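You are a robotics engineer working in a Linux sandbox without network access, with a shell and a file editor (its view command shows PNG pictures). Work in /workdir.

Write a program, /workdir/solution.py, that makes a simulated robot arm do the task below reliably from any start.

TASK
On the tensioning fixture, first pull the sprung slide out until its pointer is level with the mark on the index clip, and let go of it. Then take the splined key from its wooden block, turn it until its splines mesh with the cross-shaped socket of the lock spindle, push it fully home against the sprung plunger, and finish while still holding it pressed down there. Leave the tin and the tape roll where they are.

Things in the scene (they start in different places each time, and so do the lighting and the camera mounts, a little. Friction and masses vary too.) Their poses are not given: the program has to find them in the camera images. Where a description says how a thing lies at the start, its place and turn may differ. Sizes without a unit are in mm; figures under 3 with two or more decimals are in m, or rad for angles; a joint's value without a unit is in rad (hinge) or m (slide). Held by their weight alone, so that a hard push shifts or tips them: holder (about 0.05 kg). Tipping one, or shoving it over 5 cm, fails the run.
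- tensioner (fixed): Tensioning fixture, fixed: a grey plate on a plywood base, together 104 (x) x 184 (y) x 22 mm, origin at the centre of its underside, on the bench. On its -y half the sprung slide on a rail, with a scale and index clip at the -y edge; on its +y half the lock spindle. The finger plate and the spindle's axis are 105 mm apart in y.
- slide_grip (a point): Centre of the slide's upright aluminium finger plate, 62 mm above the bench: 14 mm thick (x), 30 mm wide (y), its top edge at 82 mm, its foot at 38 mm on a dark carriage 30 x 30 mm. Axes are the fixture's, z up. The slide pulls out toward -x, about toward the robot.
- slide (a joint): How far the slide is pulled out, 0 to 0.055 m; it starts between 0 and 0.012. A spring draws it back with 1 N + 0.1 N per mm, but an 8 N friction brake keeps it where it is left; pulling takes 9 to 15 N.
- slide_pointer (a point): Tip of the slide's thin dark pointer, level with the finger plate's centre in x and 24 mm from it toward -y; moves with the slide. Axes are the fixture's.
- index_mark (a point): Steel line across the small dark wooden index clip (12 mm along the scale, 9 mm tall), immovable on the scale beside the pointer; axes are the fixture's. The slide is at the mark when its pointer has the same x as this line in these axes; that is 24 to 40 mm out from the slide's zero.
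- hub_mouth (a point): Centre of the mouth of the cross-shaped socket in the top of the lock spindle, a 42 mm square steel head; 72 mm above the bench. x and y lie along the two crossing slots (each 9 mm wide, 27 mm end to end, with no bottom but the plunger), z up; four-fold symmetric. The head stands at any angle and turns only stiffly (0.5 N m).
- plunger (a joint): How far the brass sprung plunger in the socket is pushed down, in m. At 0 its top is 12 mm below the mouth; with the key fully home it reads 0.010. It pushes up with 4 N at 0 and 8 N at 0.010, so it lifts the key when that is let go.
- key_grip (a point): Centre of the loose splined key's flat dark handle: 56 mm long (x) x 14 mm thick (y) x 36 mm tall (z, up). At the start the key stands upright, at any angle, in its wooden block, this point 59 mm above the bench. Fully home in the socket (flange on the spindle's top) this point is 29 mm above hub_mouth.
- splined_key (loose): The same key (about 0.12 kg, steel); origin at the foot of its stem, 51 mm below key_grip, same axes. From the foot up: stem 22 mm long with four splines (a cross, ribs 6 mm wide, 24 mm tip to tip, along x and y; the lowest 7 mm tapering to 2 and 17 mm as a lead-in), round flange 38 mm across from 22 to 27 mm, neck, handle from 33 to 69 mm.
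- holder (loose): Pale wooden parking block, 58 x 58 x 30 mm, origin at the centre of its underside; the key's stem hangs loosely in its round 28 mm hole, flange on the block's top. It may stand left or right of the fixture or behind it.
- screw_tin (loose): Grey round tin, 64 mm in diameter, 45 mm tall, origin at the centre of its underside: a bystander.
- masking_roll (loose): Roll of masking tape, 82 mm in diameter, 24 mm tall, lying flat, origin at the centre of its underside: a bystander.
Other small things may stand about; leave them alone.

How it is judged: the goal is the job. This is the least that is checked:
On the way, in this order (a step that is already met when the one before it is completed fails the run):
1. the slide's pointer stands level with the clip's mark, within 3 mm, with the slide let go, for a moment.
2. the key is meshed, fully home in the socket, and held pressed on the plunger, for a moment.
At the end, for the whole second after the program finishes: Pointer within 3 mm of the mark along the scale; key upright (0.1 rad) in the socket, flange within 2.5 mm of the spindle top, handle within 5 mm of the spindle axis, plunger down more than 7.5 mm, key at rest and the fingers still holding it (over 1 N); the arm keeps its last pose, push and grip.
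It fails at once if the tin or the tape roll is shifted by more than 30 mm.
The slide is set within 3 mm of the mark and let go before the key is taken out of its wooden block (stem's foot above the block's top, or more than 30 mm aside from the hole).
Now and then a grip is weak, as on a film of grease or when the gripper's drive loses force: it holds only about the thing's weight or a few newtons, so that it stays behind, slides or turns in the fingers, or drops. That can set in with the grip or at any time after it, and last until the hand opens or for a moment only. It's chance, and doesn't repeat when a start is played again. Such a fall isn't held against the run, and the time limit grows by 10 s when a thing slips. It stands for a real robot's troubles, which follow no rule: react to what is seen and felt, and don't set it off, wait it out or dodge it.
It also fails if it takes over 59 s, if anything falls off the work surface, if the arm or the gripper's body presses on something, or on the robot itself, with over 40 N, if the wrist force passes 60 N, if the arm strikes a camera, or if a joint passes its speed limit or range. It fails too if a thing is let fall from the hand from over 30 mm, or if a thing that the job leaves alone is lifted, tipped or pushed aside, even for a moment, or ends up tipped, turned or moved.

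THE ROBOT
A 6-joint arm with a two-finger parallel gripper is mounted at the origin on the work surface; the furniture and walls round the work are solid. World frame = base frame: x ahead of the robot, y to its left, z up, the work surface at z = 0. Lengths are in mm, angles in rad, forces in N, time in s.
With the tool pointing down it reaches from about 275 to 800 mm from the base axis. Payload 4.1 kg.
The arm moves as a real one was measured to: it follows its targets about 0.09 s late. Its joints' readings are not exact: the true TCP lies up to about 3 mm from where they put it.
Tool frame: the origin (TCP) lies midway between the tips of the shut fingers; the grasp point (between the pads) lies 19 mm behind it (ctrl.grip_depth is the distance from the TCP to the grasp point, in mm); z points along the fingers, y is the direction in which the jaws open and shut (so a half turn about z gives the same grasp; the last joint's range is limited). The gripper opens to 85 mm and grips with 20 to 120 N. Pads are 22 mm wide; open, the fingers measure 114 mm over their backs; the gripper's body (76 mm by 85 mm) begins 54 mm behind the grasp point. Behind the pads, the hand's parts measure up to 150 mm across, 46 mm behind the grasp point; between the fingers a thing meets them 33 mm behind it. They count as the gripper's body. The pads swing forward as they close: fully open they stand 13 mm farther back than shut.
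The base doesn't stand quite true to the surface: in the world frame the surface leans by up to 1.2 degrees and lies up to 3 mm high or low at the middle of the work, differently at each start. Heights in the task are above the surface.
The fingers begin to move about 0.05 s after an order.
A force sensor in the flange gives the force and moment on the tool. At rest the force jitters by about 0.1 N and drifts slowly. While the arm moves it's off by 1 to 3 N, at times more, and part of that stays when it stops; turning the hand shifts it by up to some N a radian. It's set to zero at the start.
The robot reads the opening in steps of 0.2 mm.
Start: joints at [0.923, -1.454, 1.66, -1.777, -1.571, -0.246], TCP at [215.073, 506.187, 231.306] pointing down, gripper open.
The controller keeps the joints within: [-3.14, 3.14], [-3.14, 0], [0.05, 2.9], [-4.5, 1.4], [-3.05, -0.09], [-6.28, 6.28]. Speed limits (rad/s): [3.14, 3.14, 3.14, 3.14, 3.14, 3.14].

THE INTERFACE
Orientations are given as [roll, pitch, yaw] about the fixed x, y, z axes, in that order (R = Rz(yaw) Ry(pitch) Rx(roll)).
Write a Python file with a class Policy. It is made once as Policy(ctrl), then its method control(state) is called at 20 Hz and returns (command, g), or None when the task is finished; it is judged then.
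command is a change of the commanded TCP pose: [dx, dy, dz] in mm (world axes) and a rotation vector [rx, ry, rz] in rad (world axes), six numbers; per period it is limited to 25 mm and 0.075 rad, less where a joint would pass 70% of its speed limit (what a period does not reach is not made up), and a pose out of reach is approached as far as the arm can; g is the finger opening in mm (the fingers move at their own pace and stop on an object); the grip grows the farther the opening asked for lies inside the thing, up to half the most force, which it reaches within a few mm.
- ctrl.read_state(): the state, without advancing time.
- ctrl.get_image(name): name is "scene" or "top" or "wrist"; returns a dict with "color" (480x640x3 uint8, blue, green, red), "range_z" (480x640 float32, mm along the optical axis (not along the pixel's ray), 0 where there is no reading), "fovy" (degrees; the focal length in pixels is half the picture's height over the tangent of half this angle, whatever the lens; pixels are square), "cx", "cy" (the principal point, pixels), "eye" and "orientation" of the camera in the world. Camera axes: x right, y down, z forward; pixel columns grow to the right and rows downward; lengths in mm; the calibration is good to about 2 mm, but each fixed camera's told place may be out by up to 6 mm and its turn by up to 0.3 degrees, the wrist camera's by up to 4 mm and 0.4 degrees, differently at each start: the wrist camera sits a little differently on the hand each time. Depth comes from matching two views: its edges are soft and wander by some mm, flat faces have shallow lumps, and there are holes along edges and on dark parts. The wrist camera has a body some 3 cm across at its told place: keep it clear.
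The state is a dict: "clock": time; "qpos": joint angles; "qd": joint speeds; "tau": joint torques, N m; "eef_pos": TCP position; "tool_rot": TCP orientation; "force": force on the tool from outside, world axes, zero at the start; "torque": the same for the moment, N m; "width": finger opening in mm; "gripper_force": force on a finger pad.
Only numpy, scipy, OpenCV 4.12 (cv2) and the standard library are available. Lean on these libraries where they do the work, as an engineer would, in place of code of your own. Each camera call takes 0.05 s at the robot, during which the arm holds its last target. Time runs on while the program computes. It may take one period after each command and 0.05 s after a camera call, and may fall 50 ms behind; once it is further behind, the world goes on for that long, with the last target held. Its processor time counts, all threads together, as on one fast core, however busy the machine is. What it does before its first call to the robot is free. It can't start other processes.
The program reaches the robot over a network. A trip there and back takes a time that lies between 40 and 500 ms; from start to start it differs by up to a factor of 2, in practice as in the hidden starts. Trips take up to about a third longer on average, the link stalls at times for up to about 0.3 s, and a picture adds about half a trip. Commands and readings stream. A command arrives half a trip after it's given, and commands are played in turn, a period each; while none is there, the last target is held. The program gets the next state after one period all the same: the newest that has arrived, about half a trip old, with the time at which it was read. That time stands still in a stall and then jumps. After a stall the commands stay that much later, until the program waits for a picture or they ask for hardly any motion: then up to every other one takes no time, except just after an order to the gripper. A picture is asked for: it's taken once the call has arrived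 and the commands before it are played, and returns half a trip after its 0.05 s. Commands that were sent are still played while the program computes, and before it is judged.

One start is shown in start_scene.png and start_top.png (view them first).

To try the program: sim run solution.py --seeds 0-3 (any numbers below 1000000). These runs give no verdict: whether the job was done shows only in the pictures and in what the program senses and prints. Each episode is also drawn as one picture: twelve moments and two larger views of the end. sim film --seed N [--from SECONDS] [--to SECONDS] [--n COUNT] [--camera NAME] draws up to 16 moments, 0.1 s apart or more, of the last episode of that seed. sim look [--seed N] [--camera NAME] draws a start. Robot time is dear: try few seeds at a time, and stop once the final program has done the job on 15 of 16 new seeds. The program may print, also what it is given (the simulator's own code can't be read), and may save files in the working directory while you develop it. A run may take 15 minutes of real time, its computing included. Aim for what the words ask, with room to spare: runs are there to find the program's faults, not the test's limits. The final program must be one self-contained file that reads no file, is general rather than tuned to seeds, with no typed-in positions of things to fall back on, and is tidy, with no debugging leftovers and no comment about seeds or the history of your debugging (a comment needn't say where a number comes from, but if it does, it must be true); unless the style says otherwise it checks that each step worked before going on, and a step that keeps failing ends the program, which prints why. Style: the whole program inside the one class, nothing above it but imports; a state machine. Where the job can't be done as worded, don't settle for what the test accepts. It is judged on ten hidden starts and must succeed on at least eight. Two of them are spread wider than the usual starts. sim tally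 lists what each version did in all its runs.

View /workdir/start_scene.png

View /workdir/start_top.png

```bash
cd /workdir; ls -la; sim --help; sim run --help; sim look --help; sim film --help; nproc; python3 -c "import numpy, scipy, cv2; print(numpy.__version__, scipy.__version__, cv2.__version__)"; python3 -c "import matplotlib"
```

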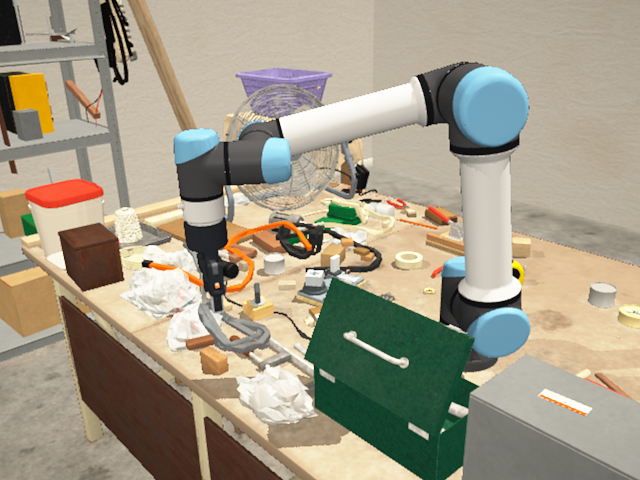

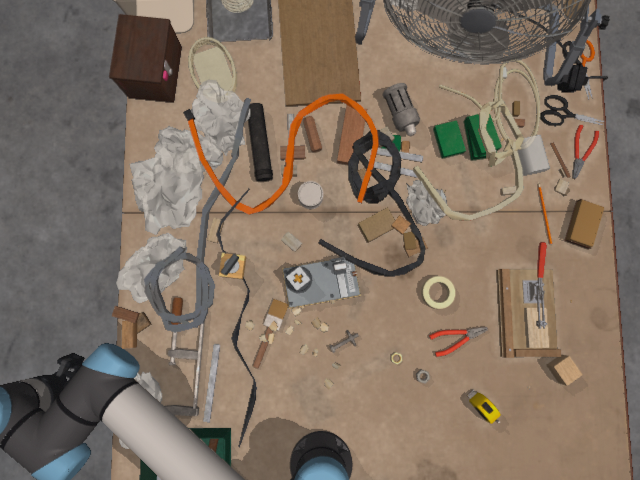

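```text
total 868
drwxr-xr-x  3 agent agent   4096 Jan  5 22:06 .
drwxr-xr-x 23 root  root    4096 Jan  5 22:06 ..
drwxr-xr-x  2 agent agent   4096 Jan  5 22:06 pics
-rw-r--r--  1 agent agent 452496 Jan  1  1970 start_scene.png
-rw-r--r--  1 agent agent 419226 Jan  1  1970 start_top.png
usage: sim [-h] {run,look,film,tally} ...

positional arguments:
  {run,look,film,tally}

options:
  -h, --help            show this help message and exit
usage: sim run [-h] [--seeds SEEDS] [--film] program

positional arguments:
  program

options:
  -h, --help     show this help message and exit
  --seeds SEEDS
  --film
usage: sim look [-h] [--seed SEED] [--camera CAMERA]

options:
  -h, --help       show this help message and exit
  --seed SEED
  --camera CAMERA
usage: sim film [-h] [--seed SEED] [--from START] [--to STOP] [--n N]
                [--camera CAMERA]

options:
  -h, --help       show this help message and exit
  --seed SEED
  --from START
  --to STOP
  --n N
  --camera CAMERA
4
2.3.5 1.16.1 4.12.0
Traceback (most recent call last):
  File "<string>", line 1, in <module>
    import matplotlib
ModuleNotFoundError: No module named 'matplotlib'
```

```bash
cd /workdir; for s in 0 1 2 3 4 5 6 7 8; do sim look --seed $s --camera top; done; sim look --seed 0 --camera wrist; ls pics; sim tally
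```

```text
picture: /workdir/pics/look_1.png
picture: /workdir/pics/look_2.png
picture: /workdir/pics/look_3.png
picture: /workdir/pics/look_4.png
picture: /workdir/pics/look_5.png
picture: /workdir/pics/look_6.png
picture: /workdir/pics/look_7.png
picture: /workdir/pics/look_8.png
picture: /workdir/pics/look_9.png
picture: /workdir/pics/look_10.png
look_1.png
look_10.png
look_2.png
look_3.png
look_4.png
look_5.png
look_6.png
look_7.png
look_8.png
look_9.png
no runs yet
```

```bash
cd /workdir; python3 -c "
import cv2,numpy as np
ims=[cv2.imread(f'pics/look_{i}.png') for i in range(1,10)]
print(ims[0].shape)
cv2.imwrite('m.png',np.vstack([np.hstack(ims[i*3:i*3+3]) for i in range(3)]))"
```

View /workdir/m.png

View /workdir/pics/look_10.png

```text
(480, 640, 3)
```

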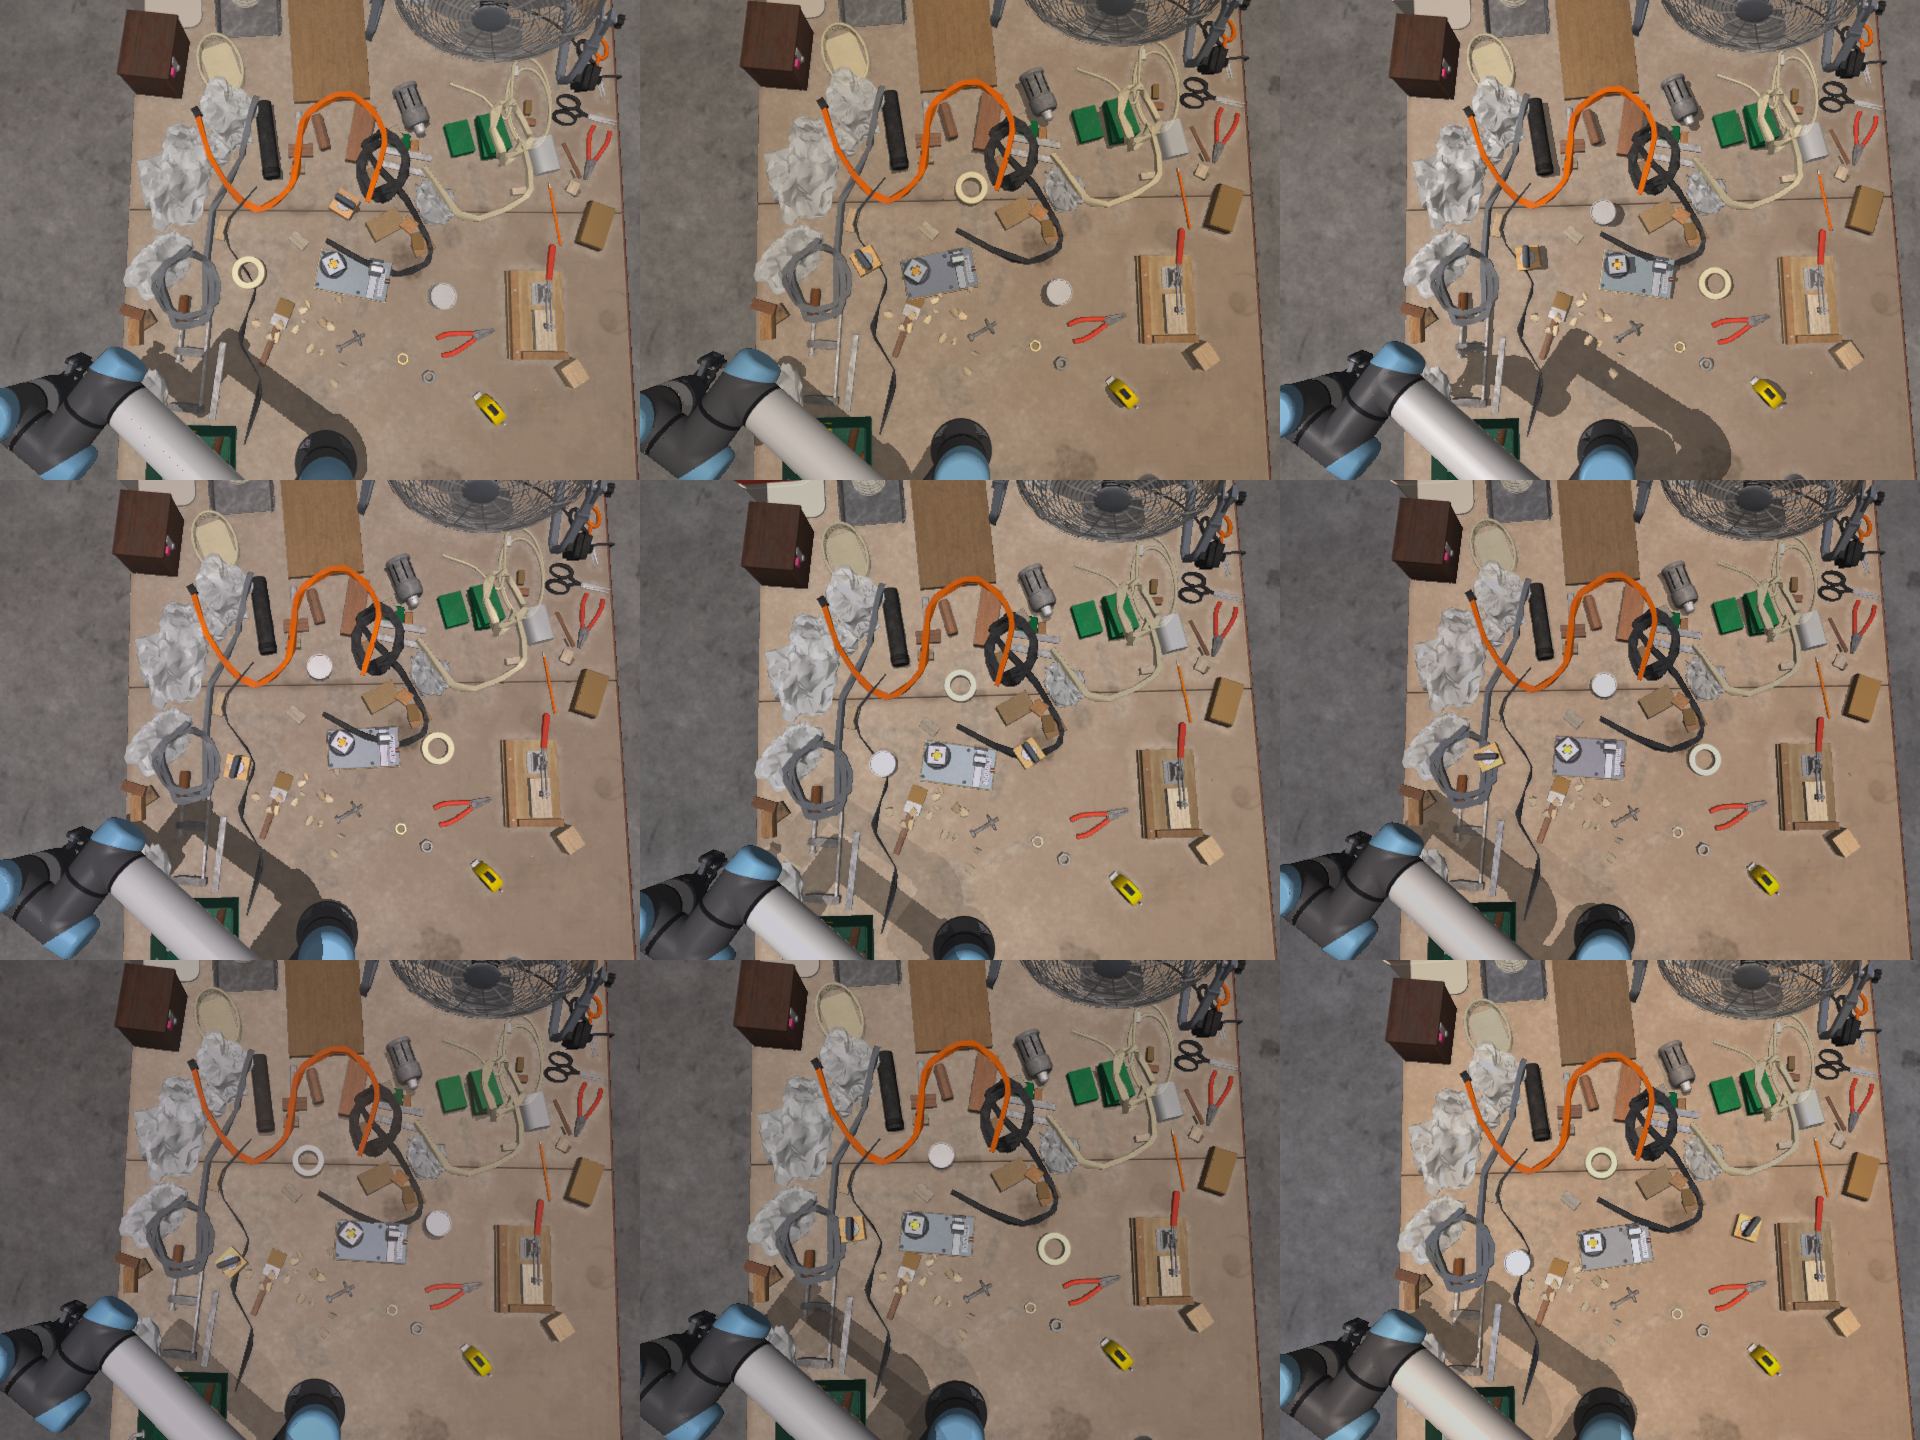

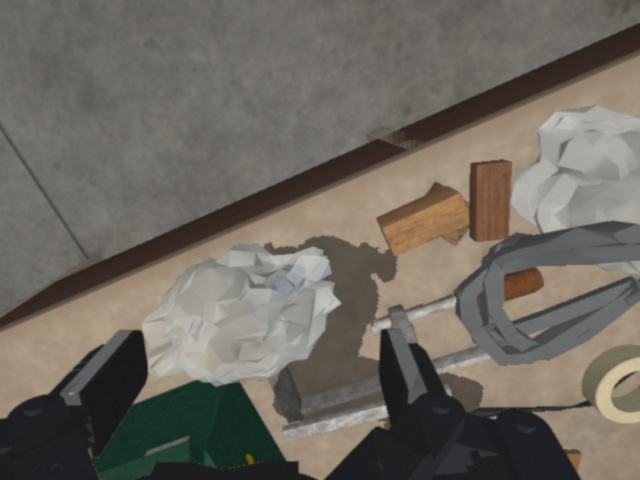

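```bash
cd /workdir; mkdir -p data; cat > probe0.py <<'E'
import numpy as np, pickle, time, os
from scipy.spatial.transform import Rotation as R
class Policy:
    def __init__(s, ctrl): s.c=ctrl
    def control(s, st):
        d={n:s.c.get_image(n) for n in ('top','wrist','scene')}
        d['st']=st
        print(st, s.c.grip_depth, s.c.read_state()['clock'])
        for n in ('top','wrist','scene'): print(n,{k:v for k,v in d[n].items() if k not in('color','range_z')})
        Rt=R.from_euler('xyz',st['tool_rot']).as_matrix()
        print(Rt.T@(np.array(d['wrist']['eye'])-st['eef_pos']), Rt.T@R.from_euler('xyz',d['wrist']['orientation']).as_matrix())
        fn=f"data/p0_{int(abs(d['top']['eye'][0])*1000)}.pkl"; print(fn)
        pickle.dump(d,open(fn,'wb'))
        return None
E
sim run probe0.py --seeds 0-7; ls data
```

```text
seed 0: ran (1.77 s)
  peaks (forces smoothed over 0.04 s; joint_speed as a share of its limit): {'wrist_N': 0.02, 'joint_speed': 0.0}
  printed:
    {'clock': 0.0, 'qpos': array([ 0.922884, -1.453512,  1.660032, -1.777296, -1.5708  , -0.246132]), 'qd': array([ 0.00099704, -0.00038346, -0.00177921, -0.00079053, -0.0015597 ,
            0.00019363]), 'tau': array([-6.35825125e-02, -2.82516277e+01, -2.26131843e+01, -2.50375765e+00,
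           -1.57696294e-02,  2.08503725e-03]), 'eef_pos': array([215.07347789, 506.17259135, 231.29665076]), 'tool_rot': array([-3.14159126e+00,  2.06091810e-05,  1.16901600e+00]), 'force': array([0., 0., 0.]), 'torque': array([-7.81701398e-05, -1.09987884e-03,  6.65328149e-04]), 'gripper_force': 0.0, 'width': 85.34} 18.700000000000003 0.4417
    top {'fovy': 47.74222996965879, 'cx': 319.6890957061836, 'cy': 240.2807855762705, 'eye': array([ 397.67536109,    4.72412336, 1382.33778796]), 'orientation': array([-3.03355085,  0.00924384, -1.56813852])}
    wrist {'fovy': 61.87507539188053, 'cx': 316.6610019467752, 'cy': 247.54924003843507, 'eye': array([266.32503086, 570.55347419, 373.64723959]), 'orientation': array([ 2.83066212e+00, -5.66946144e-04, -4.01569241e-01])}
    scene {'fovy': 42.64198209217454, 'cx': 310.0475232450479, 'cy': 260.04354445778586, 'eye': array([-684.08208466, 1031.03347211,  777.42196877]), 'orientation': array([-1.99297638,  0.03312183, -2.30792775])}
    [  79.29336239   21.99337336 -142.35225361] [[ 2.11073853e-04 -9.52055610e-01 -3.05924944e-01]
     [ 9.99999816e-01  2.70844215e-05  6.05664698e-04]
     [-5.68340673e-04 -3.05925015e-01  9.52055441e-01]]
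    data/p0_397675.pkl
seed 1: ran (1.82 s)
  peaks (forces smoothed over 0.04 s; joint_speed as a share of its limit): {'wrist_N': 0.02, 'joint_speed': 0.0}
  printed:
    {'clock': 0.0, 'qpos': array([ 0.922908, -1.453488,  1.660008, -1.777308, -1.5708  , -0.246096]), 'qd': array([-0.0001933 ,  0.00033551, -0.00073302, -0.00090486,  0.00227709,
            0.00129431]), 'tau': array([-5.35965783e-01, -2.74974406e+01, -2.27236975e+01, -2.53450833e+00,
           -1.91040707e-02,  4.89904961e-03]), 'eef_pos': array([215.06942312, 506.18844614, 231.29665703]), 'tool_rot': array([3.14159112e+00, 8.97078027e-06, 1.16900400e+00]), 'force': array([0., 0., 0.]), 'torque': array([0.01274822, 0.00849832, 0.00480367]), 'gripper_force': 0.0, 'width': 85.34} 18.700000000000003 0.475
    top {'fovy': 47.74222996965879, 'cx': 319.6890957061836, 'cy': 240.2807855762705, 'eye': array([ 419.75912377,   10.92783021, 1376.87479106]), 'orientation': array([-3.07427889, -0.0064465 , -1.58995537])}
    wrist {'fovy': 61.87507539188053, 'cx': 316.6610019467752, 'cy': 247.54924003843507, 'eye': array([266.32422084, 570.55376462, 373.64456802]), 'orientation': array([ 2.83066218e+00, -5.67140539e-04, -4.01569099e-01])}
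    scene {'fovy': 42.64198209217454, 'cx': 310.0475232450479, 'cy': 260.04354445778586, 'eye': array([-655.34971787, 1058.85257705,  783.9179655 ]), 'orientation': array([-1.99666233, -0.00670635, -2.27907031])}
    [  79.28222715   22.00191114 -142.34858847] [[ 2.23222320e-04 -9.52052068e-01 -3.05935958e-01]
     [ 9.99999815e-01  3.94792420e-05  6.06780537e-04]
     [-5.65608546e-04 -3.05936037e-01  9.52051901e-01]]
    data/p0_419759.pkl
seed 2: ran (1.94 s)
  peaks (forces smoothed over 0.04 s; joint_speed as a share of its limit): {'wrist_N': 0.02, 'joint_speed': 0.0}
  printed:
    {'clock': 0.0, 'qpos': array([ 0.922932, -1.453488,  1.66002 , -1.777296, -1.570812, -0.246072]), 'qd': array([-0.00060975, -0.00096031,  0.00057032,  0.00106784,  0.00087693,
           -0.0010777 ]), 'tau': array([ 5.05737280e-02, -2.84378557e+01, -2.25854126e+01, -2.49606124e+00,
           -1.30821002e-02, -3.76072040e-03]), 'eef_pos': array([215.05534858, 506.18562651, 231.28965316]), 'tool_rot': array([3.14158533e+00, 3.51709395e-05, 1.16900400e+00]), 'force': array([0., 0., 0.]), 'torque': array([-0.0001957 ,  0.00185204,  0.00139661]), 'gripper_force': 0.0, 'width': 85.34} 18.700000000000003 0.6
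    top {'fovy': 47.74222996965879, 'cx': 319.6890957061836, 'cy': 240.2807855762705, 'eye': array([ 378.30664869,  -17.57621102, 1402.6362794 ]), 'orientation': array([-3.03354985,  0.01985652, -1.60007809])}
    wrist {'fovy': 61.87507539188053, 'cx': 316.6610019467752, 'cy': 247.54924003843507, 'eye': array([266.32163792, 570.55802641, 373.63974159]), 'orientation': array([ 2.83066197e+00, -5.66985986e-04, -4.01569221e-01])}
    scene {'fovy': 42.64198209217454, 'cx': 310.0475232450479, 'cy': 260.04354445778586, 'eye': array([-691.74711805, 1028.55336093,  780.84431859]), 'orientation': array([-1.99490687,  0.01112384, -2.28473829])}
    [  79.28950897   22.01054285 -142.35271595] [[ 2.23085471e-04 -9.52060019e-01 -3.05911214e-01]
     [ 9.99999819e-01  4.11821850e-05  6.01081330e-04]
     [-5.59667410e-04 -3.05911292e-01  9.52059855e-01]]
    data/p0_378306.pkl
seed 3: ran (1.83 s)
  peaks (forces smoothed over 0.04 s; joint_speed as a share of its limit): {'wrist_N': 0.03, 'joint_speed': 0.0}
  printed:
    {'clock': 0.0, 'qpos': array([ 0.922908, -1.453488,  1.659996, -1.777296, -1.570776, -0.246096]), 'qd': array([-1.01882143e-03,  7.49723855e-04,  4.22993594e-04,  7.56250746e-04,
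           -9.83731803e-06, -8.23028632e-04]), 'tau': array([ 6.03226348e-01, -2.85752590e+01, -2.25641491e+01, -2.48460784e+00,
            1.87661350e-02, -7.29104918e-04]), 'eef_pos': array([215.06477327, 506.19317519, 231.30126113]), 'tool_rot': array([-3.14157091e+00,  3.12391349e-06,  1.16900400e+00]), 'force': array([0., 0., 0.]), 'torque': array([-0.01003597,  0.00157191,  0.00765067]), 'gripper_force': 0.0, 'width': 85.34} 18.700000000000003 0.4917
    top {'fovy': 47.74222996965879, 'cx': 319.6890957061836, 'cy': 240.2807855762705, 'eye': array([ 370.77445135,   -6.56937186, 1393.54339575]), 'orientation': array([-3.0304882 ,  0.00969386, -1.5831397 ])}
    wrist {'fovy': 61.87507539188053, 'cx': 316.6610019467752, 'cy': 247.54924003843507, 'eye': array([266.32405128, 570.55530074, 373.64564916]), 'orientation': array([ 2.83066199e+00, -5.66996990e-04, -4.01569121e-01])}
    scene {'fovy': 42.64198209217454, 'cx': 310.0475232450479, 'cy': 260.04354445778586, 'eye': array([-694.6497347 , 1046.59109853,  755.17542441]), 'orientation': array([-1.96967404, -0.00510126, -2.2709669 ])}
    [  79.28187291   22.00396992 -142.34511416] [[ 2.23204526e-04 -9.52050220e-01 -3.05941708e-01]
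     [ 9.99999802e-01  3.23815765e-05  6.28798199e-04]
     [-5.88740588e-04 -3.05941788e-01  9.52050038e-01]]
    data/p0_370774.pkl
seed 4: ran (1.8 s)
  peaks (forces smoothed over 0.04 s; joint_speed as a share of its limit): {'wrist_N': 0.02, 'joint_speed': 0.0}
  printed:
    {'clock': 0.0, 'qpos': array([ 0.922908, -1.453488,  1.660008, -1.777284, -1.570788, -0.246096]), 'qd': array([-3.30177195e-05,  4.98853067e-04, -5.14045842e-04, -1.16987207e-03,
           -8.39076052e-04,  4.88642467e-04]), 'tau': array([-3.72703740e-01, -2.75452585e+01, -2.27237568e+01, -2.53194434e+00,
           -2.02781174e-02, -2.85907541e-03]), 'eef_pos': array([215.06284716, 506.18519412, 231.29425717]), 'tool_rot': array([-3.14157670e+00,  2.93242485e-05,  1.16900400e+00]), 'force': array([0., 0., 0.]), 'torque': array([ 0.0017803 , -0.00332976,  0.01558163]), 'gripper_force': 0.0, 'width': 85.34} 18.700000000000003 0.4667
    top {'fovy': 47.74222996965879, 'cx': 319.6890957061836, 'cy': 240.2807855762705, 'eye': array([ 415.29886319,   12.47371261, 1375.99860449]), 'orientation': array([-3.04263772, -0.00913758, -1.6035327 ])}
    wrist {'fovy': 61.87507539188053, 'cx': 316.6610019467752, 'cy': 247.54924003843507, 'eye': array([266.3246081 , 570.55215754, 373.64458994]), 'orientation': array([ 2.83066204e+00, -5.66996737e-04, -4.01569214e-01])}
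    scene {'fovy': 42.64198209217454, 'cx': 310.0475232450479, 'cy': 260.04354445778586, 'eye': array([-663.63310898, 1064.60824522,  800.43481885]), 'orientation': array([-2.00096953, -0.01776612, -2.28613587])}
    [  79.28356681   22.00518746 -142.35300879] [[ 2.23095971e-04 -9.52058253e-01 -3.05916711e-01]
     [ 9.99999805e-01  3.40647677e-05  6.23255539e-04]
     [-5.82954598e-04 -3.05916790e-01  9.52058075e-01]]
    data/p0_415298.pkl
seed 5: ran (1.94 s)
  peaks (forces smoothed over 0.04 s; joint_speed as a share of its limit): {'wrist_N': 0.03, 'joint_speed': 0.0}
  printed:
    {'clock': 0.0, 'qpos': array([ 0.922908, -1.453512,  1.660008, -1.77732 , -1.570788, -0.24612 ]), 'qd': array([ 0.00036507,  0.0018727 , -0.00078523, -0.00190786,  0.0005793 ,
           -0.00011967]), 'tau': array([-8.64964951e-02, -2.84616798e+01, -2.25891516e+01, -2.49099279e+00,
           -2.72348816e-02,  2.37442729e-03]), 'eef_pos': array([215.06779779, 506.19173499, 231.31065892]), 'tool_rot': array([-3.14159132e+00, -2.88680376e-05,  1.16902800e+00]), 'force': array([0., 0., 0.]), 'torque': array([-0.01499562, -0.00527413, -0.00127934]), 'gripper_force': 0.0, 'width': 85.34} 18.700000000000003 0.6083
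    top {'fovy': 47.74222996965879, 'cx': 319.6890957061836, 'cy': 240.2807855762705, 'eye': array([ 374.10511777,  -16.26828508, 1400.71515331]), 'orientation': array([-3.02602446,  0.01538908, -1.59060609])}
    wrist {'fovy': 61.87507539188053, 'cx': 316.6610019467752, 'cy': 247.54924003843507, 'eye': array([266.32218499, 570.55806745, 373.64160123]), 'orientation': array([ 2.83066205e+00, -5.67057167e-04, -4.01569144e-01])}
    scene {'fovy': 42.64198209217454, 'cx': 310.0475232450479, 'cy': 260.04354445778586, 'eye': array([-677.16180757, 1054.00091498,  781.86163535]), 'orientation': array([-1.97625149,  0.02368928, -2.28181941])}
    [  79.28785755   22.00263144 -142.32868282] [[ 1.99199191e-04 -9.52040452e-01 -3.05972120e-01]
     [ 9.99999819e-01  1.57357278e-05  6.02074808e-04]
     [-5.68384878e-04 -3.05972184e-01  9.52040282e-01]]
    data/p0_374105.pkl
seed 6: ran (1.75 s)
  peaks (forces smoothed over 0.04 s; joint_speed as a share of its limit): {'wrist_N': 0.02, 'joint_speed': 0.0}
  printed:
    {'clock': 0.0, 'qpos': array([ 0.922884, -1.453512,  1.660008, -1.777308, -1.570824, -0.246084]), 'qd': array([-9.65566819e-04,  1.42269332e-03,  6.53233596e-05, -1.14038979e-03,
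           -6.70743544e-04,  3.83114363e-04]), 'tau': array([-4.81285993e-01, -2.77033991e+01, -2.26986891e+01, -2.52048500e+00,
           -2.06964787e-02,  2.26159527e-03]), 'eef_pos': array([215.0858141 , 506.17801719, 231.30945895]), 'tool_rot': array([ 3.14156200e+00, -8.45962245e-06,  1.16896800e+00]), 'force': array([0., 0., 0.]), 'torque': array([ 0.00185476, -0.01003531,  0.00691971]), 'gripper_force': 0.0, 'width': 85.34} 18.700000000000003 0.4167
    top {'fovy': 47.74222996965879, 'cx': 319.6890957061836, 'cy': 240.2807855762705, 'eye': array([ 401.38924324,  -15.79802781, 1406.84425602]), 'orientation': array([-3.053631  ,  0.00602938, -1.54704252])}
    wrist {'fovy': 61.87507539188053, 'cx': 316.6610019467752, 'cy': 247.54924003843507, 'eye': array([266.32425994, 570.55404071, 373.64511054]), 'orientation': array([ 2.83066192e+00, -5.67005245e-04, -4.01569202e-01])}
    scene {'fovy': 42.64198209217454, 'cx': 310.0475232450479, 'cy': 260.04354445778586, 'eye': array([-655.21030998, 1064.70976315,  811.21414274]), 'orientation': array([-1.99484052,  0.01386934, -2.29754323])}
    [  79.28895736   21.98396602 -142.33430693] [[ 2.59129843e-04 -9.52046654e-01 -3.05952777e-01]
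     [ 9.99999823e-01  8.26072985e-05  5.89907360e-04]
     [-5.36345396e-04 -3.05952876e-01  9.52046506e-01]]
    data/p0_401389.pkl
seed 7: ran (1.75 s)
  peaks (forces smoothed over 0.04 s; joint_speed as a share of its limit): {'wrist_N': 0.02, 'joint_speed': 0.0}
  printed:
    {'clock': 0.0, 'qpos': array([ 0.922896, -1.453488,  1.659996, -1.777332, -1.570788, -0.24612 ]), 'qd': array([-0.00065224,  0.00036493,  0.00014351, -0.00027926,  0.00179434,
           -0.00127873]), 'tau': array([ 2.30072398e-01, -2.86443910e+01, -2.25566562e+01, -2.47536017e+00,
           -1.13928026e-02, -7.25003767e-03]), 'eef_pos': array([215.07940353, 506.19646221, 231.30486118]), 'tool_rot': array([-3.14159132e+00, -2.88680376e-05,  1.16901600e+00]), 'force': array([0., 0., 0.]), 'torque': array([ 0.01182585, -0.00412199, -0.01091886]), 'gripper_force': 0.0, 'width': 85.34} 18.700000000000003 0.4167
    top {'fovy': 47.74222996965879, 'cx': 319.6890957061836, 'cy': 240.2807855762705, 'eye': array([ 385.43517559,   -3.93464037, 1371.94118472]), 'orientation': array([-3.04148336, -0.00959905, -1.58670525])}
    wrist {'fovy': 61.87507539188053, 'cx': 316.6610019467752, 'cy': 247.54924003843507, 'eye': array([266.32431926, 570.55252169, 373.64384204]), 'orientation': array([ 2.83066218e+00, -5.66998850e-04, -4.01569386e-01])}
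    scene {'fovy': 42.64198209217454, 'cx': 310.0475232450479, 'cy': 260.04354445778586, 'eye': array([-705.43409411, 1033.89084861,  766.5098541 ]), 'orientation': array([-1.96680071,  0.03043101, -2.28599112])}
    [  79.27496302   21.99698013 -142.33672174] [[ 2.10957040e-04 -9.52040490e-01 -3.05971993e-01]
     [ 9.99999816e-01  2.69477011e-05  6.05616536e-04]
     [-5.68326222e-04 -3.05972064e-01  9.52040321e-01]]
    data/p0_385435.pkl
8 run
p0_370774.pkl
p0_374105.pkl
p0_378306.pkl
p0_385435.pkl
p0_397675.pkl
p0_401389.pkl
p0_415298.pkl
p0_419759.pkl
```

```bash
cd /workdir; cat > u.py <<'E'
import numpy as np, cv2, pickle, glob
from scipy.spatial.transform import Rotation as R
def cloud(im):
    f=240/np.tan(np.radians(im['fovy'])/2); v,u=np.mgrid[:480,:640]; z=im['range_z']
    P=np.stack([(u-im['cx'])/f*z,(v-im['cy'])/f*z,z],-1)@R.from_euler('xyz',im['orientation']).as_matrix().T+im['eye']
    return P,z>0
def cm(z,lo,hi,ok=None):
    c=cv2.applyColorMap(np.clip((z-lo)/(hi-lo)*255,0,255).astype(np.uint8),cv2.COLORMAP_TURBO)
    if ok is not None: c[~ok]=0
    return c
E
python3 -c "
from u import *
rows=[]
for fn in sorted(glob.glob('data/p0*'))[:4]:
    d=pickle.load(open(fn,'rb'));P,ok=cloud(d['top'])
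    rows.append(cv2.resize(np.hstack([d['top']['color'][170:330,160:500],cm(P[...,2],-10,100,ok)[170:330,160:500]]),None,fx=2.6,fy=2.6,interpolation=cv2.INTER_NEAREST))
cv2.imwrite('m.png',np.vstack(rows))"
```

View /workdir/m.png

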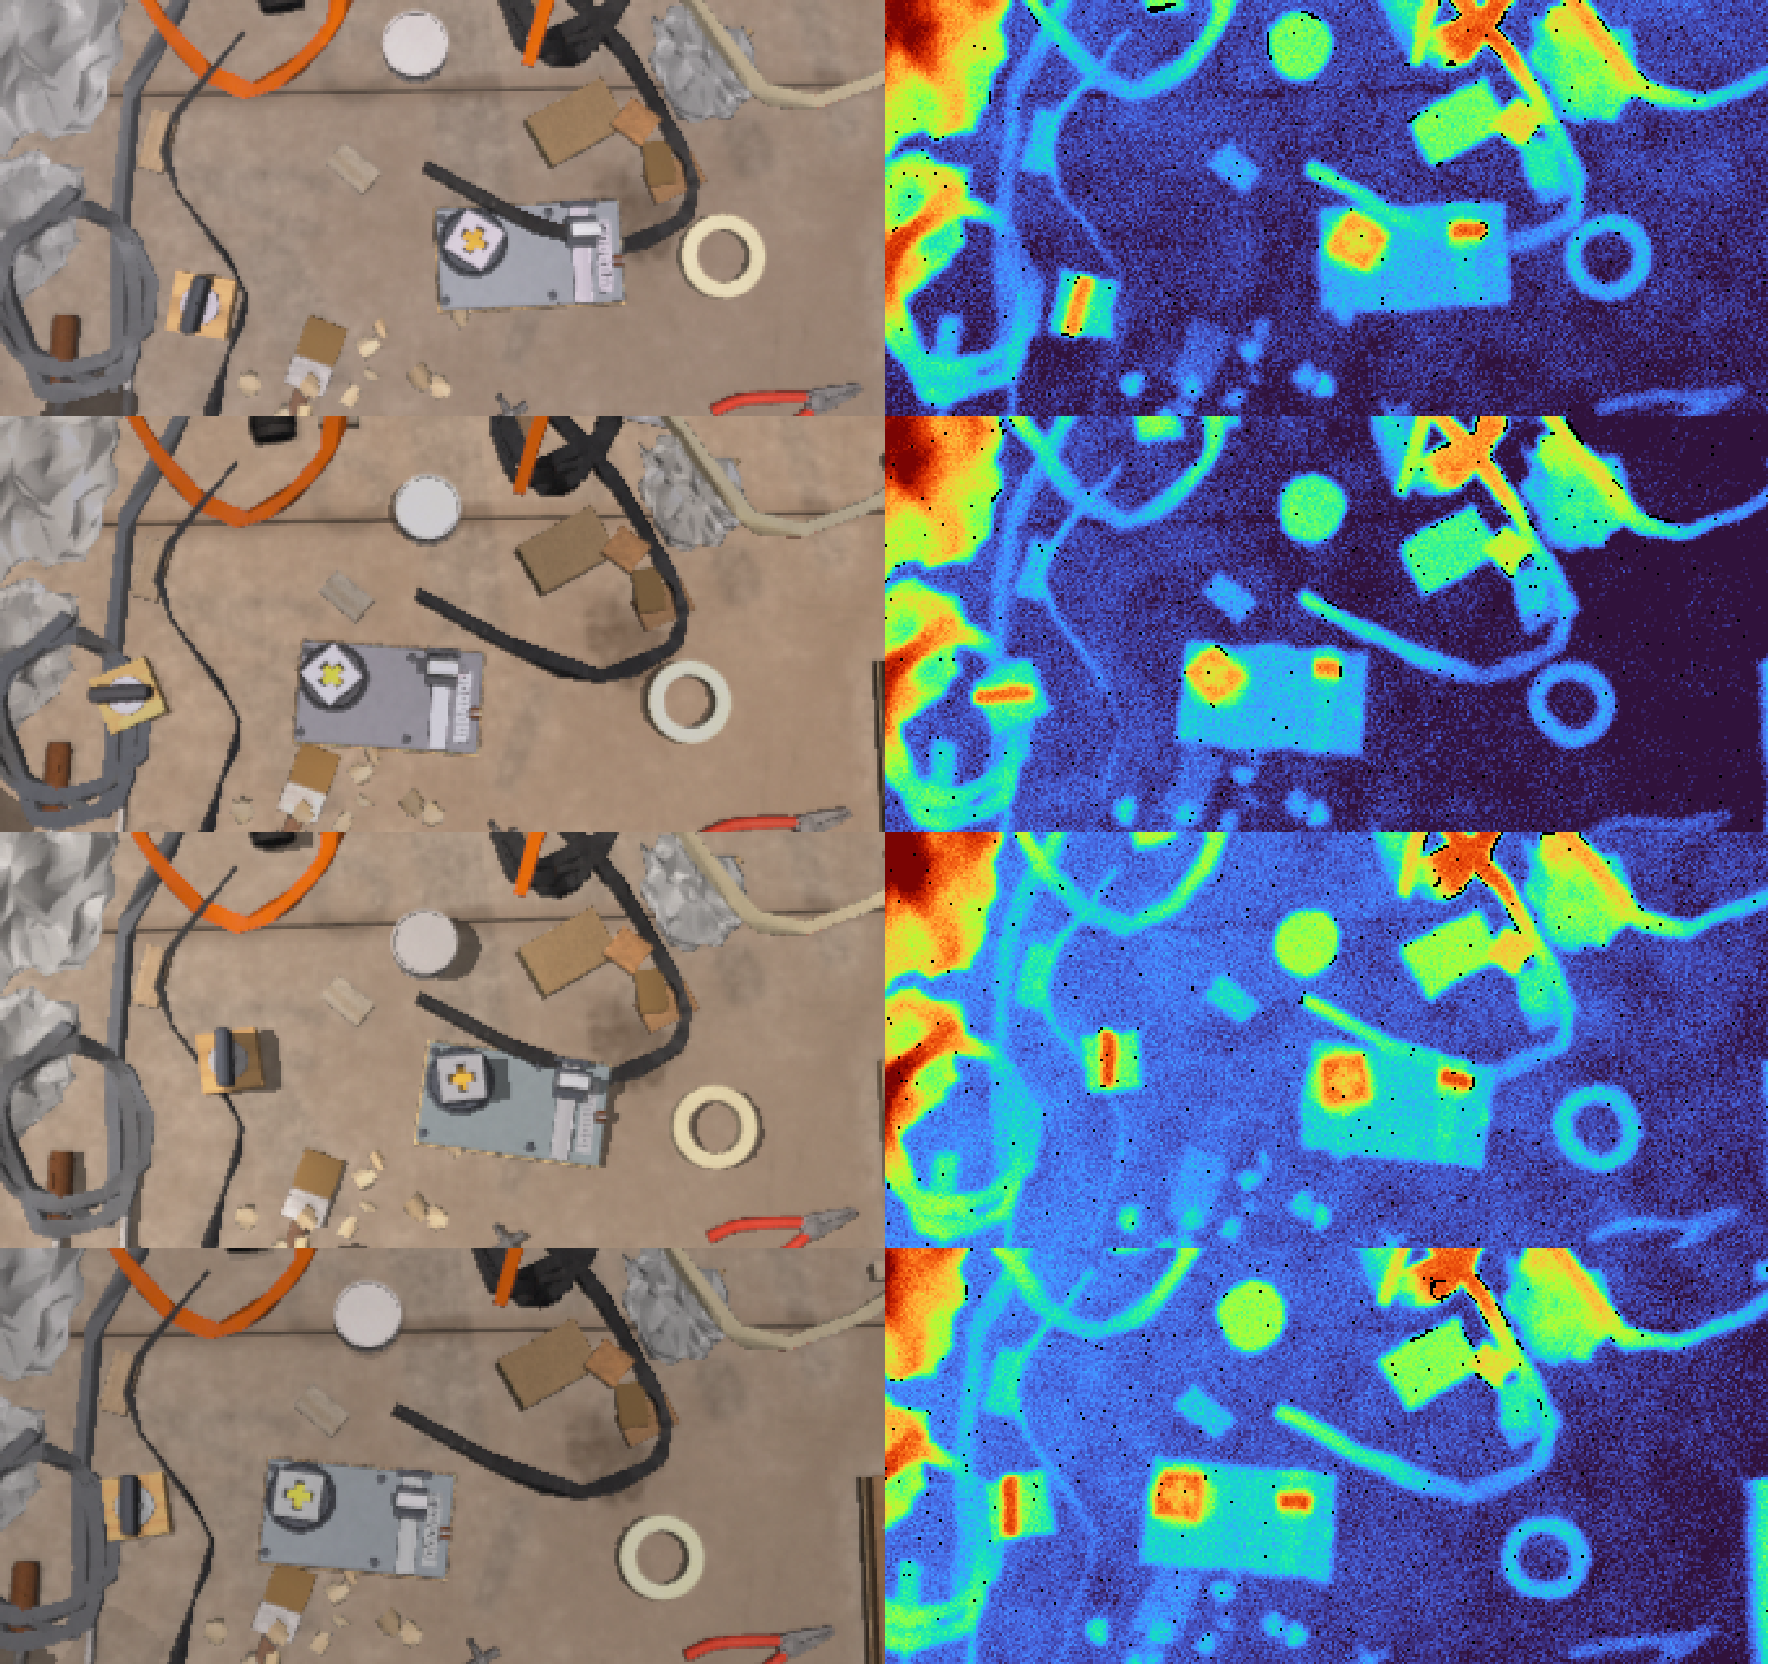

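```bash
cd /workdir; cat > base.py <<'E'
import cv2
import numpy as np
from scipy import ndimage, optimize
from scipy.spatial.transform import Rotation
class Base:
    CELL=2.5
    def __init__(self, ctrl):
        self.ctrl=ctrl
    def prepare(self,im):
        im=dict(im)
        im['f']=240/np.tan(np.radians(im['fovy'])/2)
        im['R']=Rotation.from_euler('xyz',im['orientation']).as_matrix()
        v,u=np.mgrid[:480,:640]; z=im['range_z']
        im['xyz']=np.stack([(u-im['cx'])/im['f']*z,(v-im['cy'])/im['f']*z,z],-1)@im['R'].T+im['eye']
        return im
    def fit_bench(self,im):
        p=im['xyz'][::3,::3][im['range_z'][::3,::3]>0]
        r=np.hypot(p[:,0],p[:,1])
        p=p[(r>200)&(r<850)&(np.abs(p[:,2])<30)]
        A=np.c_[p[:,:2],np.ones(len(p))]; keep=np.ones(len(p),bool)
        for band in (12,8,6,5,4,4):
            c=np.linalg.lstsq(A[keep],p[keep,2],rcond=None)[0]
            keep=np.abs(A@c-p[:,2])<band
        self.bench=c
    def survey(self,im):
        self.fit_bench(im)
        ok=im['range_z']>0
        p=im['xyz'][ok]; col=im['color'][ok]
        h=p[:,2]-p[:,:2]@self.bench[:2]-self.bench[2]
        o=np.array([100,-700.]); shape=(310,560)
        ij=np.rint((p[:,:2]-o)/self.CELL).astype(int)
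        k=np.flatnonzero((ij>=0).all(1)&(ij<shape).all(1)&(h<150)); k=k[np.argsort(h[k])]
        H=np.full(shape,np.nan,np.float32); C=np.zeros(shape+(3,),np.uint8)
        H[ij[k,0],ij[k,1]]=h[k]; C[ij[k,0],ij[k,1]]=col[k]
        idx=tuple(ndimage.distance_transform_edt(np.isnan(H),return_distances=False,return_indices=True))
        H=H[idx];C=C[idx]
        hsv=cv2.cvtColor(C,cv2.COLOR_BGR2HSV); light=np.median(hsv[...,2][np.abs(H)<5])
        grey=hsv[...,1]<60; dark=hsv[...,2]<.75*light
        wood=(hsv[...,0]>8)&(hsv[...,0]<32)&(hsv[...,1]>70)
        def near(z,t): return np.abs(H-z)<t
        def box(cx,cy,a,b): return lambda x,y:(np.abs(x-cx)<=a)&(np.abs(y-cy)<=b)
        def match(terms,angles,n):
            gx,gy=np.mgrid[-n:n+1,-n:n+1]*self.CELL; best=(-1,)
            allS=[]
            for a in angles:
                x=np.cos(a)*gx+np.sin(a)*gy;y=-np.sin(a)*gx+np.cos(a)*gy
                S=1
                for m,reg in terms:
                    K=reg(x,y).astype(np.float32)
                    S=S*cv2.filter2D(m.astype(np.float32),-1,K/K.sum(),borderType=cv2.BORDER_CONSTANT)
                i=np.unravel_index(S.argmax(),S.shape); allS.append(S)
                if S[i]>best[0]: best=(S[i],o+np.array(i)*self.CELL,a,i)
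            M=np.max(allS,0); i=best[3]; M[max(0,i[0]-16):i[0]+16,max(0,i[1]-16):i[1]+16]=0
            return best[:3]+(M.max(),)
        fx=match([(near(23,7)&grey,box(0,0,50,90)),(near(69,11),box(18,55,18,18)),(near(78,12),box(20,-50,16,15))],np.radians(np.arange(-48,49,4)),44)
        key=match([(near(74,10)&dark,box(0,0,27,6)),(near(32,9),lambda x,y:(np.hypot(x,y)<30)&(np.abs(y)>11)),(near(30,9)&wood,lambda x,y:(np.hypot(x,y)<34)&(np.hypot(x,y)>20)&(np.abs(y)>10))],np.radians(np.arange(0,180,10)),15)
        self.H,self.C=H,C
        return fx,key
E
python3 -c "
from u import *
from base import *
import time
for fn in sorted(glob.glob('data/p0*')):
    d=pickle.load(open(fn,'rb'));b=Base(None);t=time.process_time();print(b.survey(b.prepare(d['top'])),b.bench.round(4),time.process_time()-t)
"
cat > probe1.py <<'E'
import pickle
E
cat base.py >> probe1.py; cat >> probe1.py <<'E'
class Policy(Base):
    gen=None
    def control(s,st):
        s.st=st
        if s.gen is None:
            s.pos=np.array(st['eef_pos']); s.rot=Rotation.from_euler('xyz',st['tool_rot']); s.g=85; s.gen=s.main()
        return next(s.gen,None)
    def move(s,p,yaw,v=350):
        p0=s.pos.copy(); r1=Rotation.from_euler('xyz',[np.pi,0,yaw]); rv=(r1*s.rot.inv()).as_rotvec(); d=np.array(p)-p0
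        n=int(max(np.linalg.norm(d)/v*1.57,np.linalg.norm(rv)/1.3*1.57,.4)*20)+1
        w=np.diff((1-np.cos(np.linspace(0,np.pi,n+1)))/2)
        for k in w: yield np.r_[d*k,rv*k],s.g
        s.pos=p0+d; s.rot=r1
        for i in range(6): yield np.zeros(6),s.g
    def snap(s,n):
        s.d[n]=s.ctrl.get_image('wrist'); s.d[n]['st']=s.ctrl.read_state(); print(n,s.st['clock'],(s.d[n]['st']['eef_pos']-s.pos).round(2),s.st['force'].round(1))
    def main(s):
        s.d={'top':s.ctrl.get_image('top')}
        fx,key=s.survey(s.prepare(s.d['top'])); s.d['fx']=fx; s.d['key']=key; s.d['bench']=s.bench
        a=fx[2]; M=np.array([[np.cos(a),-np.sin(a)],[np.sin(a),np.cos(a)]])
        yield from s.move([*(fx[1]+M@[20,40]),150],a-np.pi/2); s.snap('all')
        yield from s.move([*(fx[1]+M@[30,100]),110],a-np.pi/2); s.snap('hub')
        yield from s.move([*(fx[1]+M@[20,-20]),110],a-np.pi/2); s.snap('slide')
        ka=(key[2]+np.pi*.75)%np.pi-np.pi*.75
        yield from s.move([*(key[1]-40*np.array([np.cos(ka),np.sin(ka)])),125],ka); s.snap('keyv')
        pickle.dump(s.d,open(f"data/p1_{int(abs(s.d['top']['eye'][0])*1000)}.pkl",'wb'))
E
```

```text
((np.float32(0.24178487), array([ 452.5, -105. ]), np.float64(0.06981317007977318), np.float32(0.04580579)), (np.float32(0.5724392), array([407.5, 217.5]), np.float64(2.792526803190927), np.float32(0.03031847))) [ 1.80000e-02  2.10000e-03 -1.32652e+01] 1.1272494219999998
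((np.float32(0.1974029), array([442.5,  32.5]), np.float64(-0.06981317007977318), np.float32(0.02901843)), (np.float32(0.5927921), array([447.5, 287.5]), np.float64(1.5707963267948966), np.float32(0.05265727))) [-1.3000e-03  1.7700e-02 -5.0654e+00] 1.111639361
((np.float32(0.23043044), array([440. , -87.5]), np.float64(-0.13962634015954636), np.float32(0.036579695)), (np.float32(0.47201943), array([490., 190.]), np.float64(0.0), np.float32(0.033928573))) [0.0051 0.0164 0.009 ] 1.0816295519999999
((np.float32(0.23415878), array([440.,  40.]), np.float64(-0.06981317007977318), np.float32(0.031075545)), (np.float32(0.51167434), array([452.5, 250. ]), np.float64(0.0), np.float32(0.046797134))) [ 0.0144  0.0179 -6.5768] 1.0715535379999999
((np.float32(0.2319619), array([457.5, -65. ]), np.float64(-0.20943951023931956), np.float32(0.027511213)), (np.float32(0.5858025), array([640. , -42.5]), np.float64(1.0471975511965976), np.float32(0.026094604))) [-1.5000e-03  1.1800e-02  7.9957e+00] 1.0868395409999998
((np.float32(0.18495977), array([ 420., -135.]), np.float64(-0.06981317007977318), np.float32(0.02893471)), (np.float32(0.6255006), array([362.5, 215. ]), np.float64(1.9198621771937625), np.float32(0.041984554))) [-1.27000e-02  1.40000e-03  1.12193e+01] 1.107357424
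((np.float32(0.24094525), array([440. ,   2.5]), np.float64(-0.13962634015954636), np.float32(0.033706795)), (np.float32(0.59819454), array([ 462.5, -172.5]), np.float64(0.5235987755982988), np.float32(0.054027293))) [-1.5100e-02 -2.5000e-03  4.6674e+00] 1.1104065109999999
((np.float32(0.21415448), array([432.5,  52.5]), np.float64(0.20943951023931956), np.float32(0.025993045)), (np.float32(0.6212336), array([465. , 237.5]), np.float64(0.6981317007977318), np.float32(0.043299552))) [-1.78000e-02  2.70000e-03  1.02031e+01] 1.0738844049999994
```

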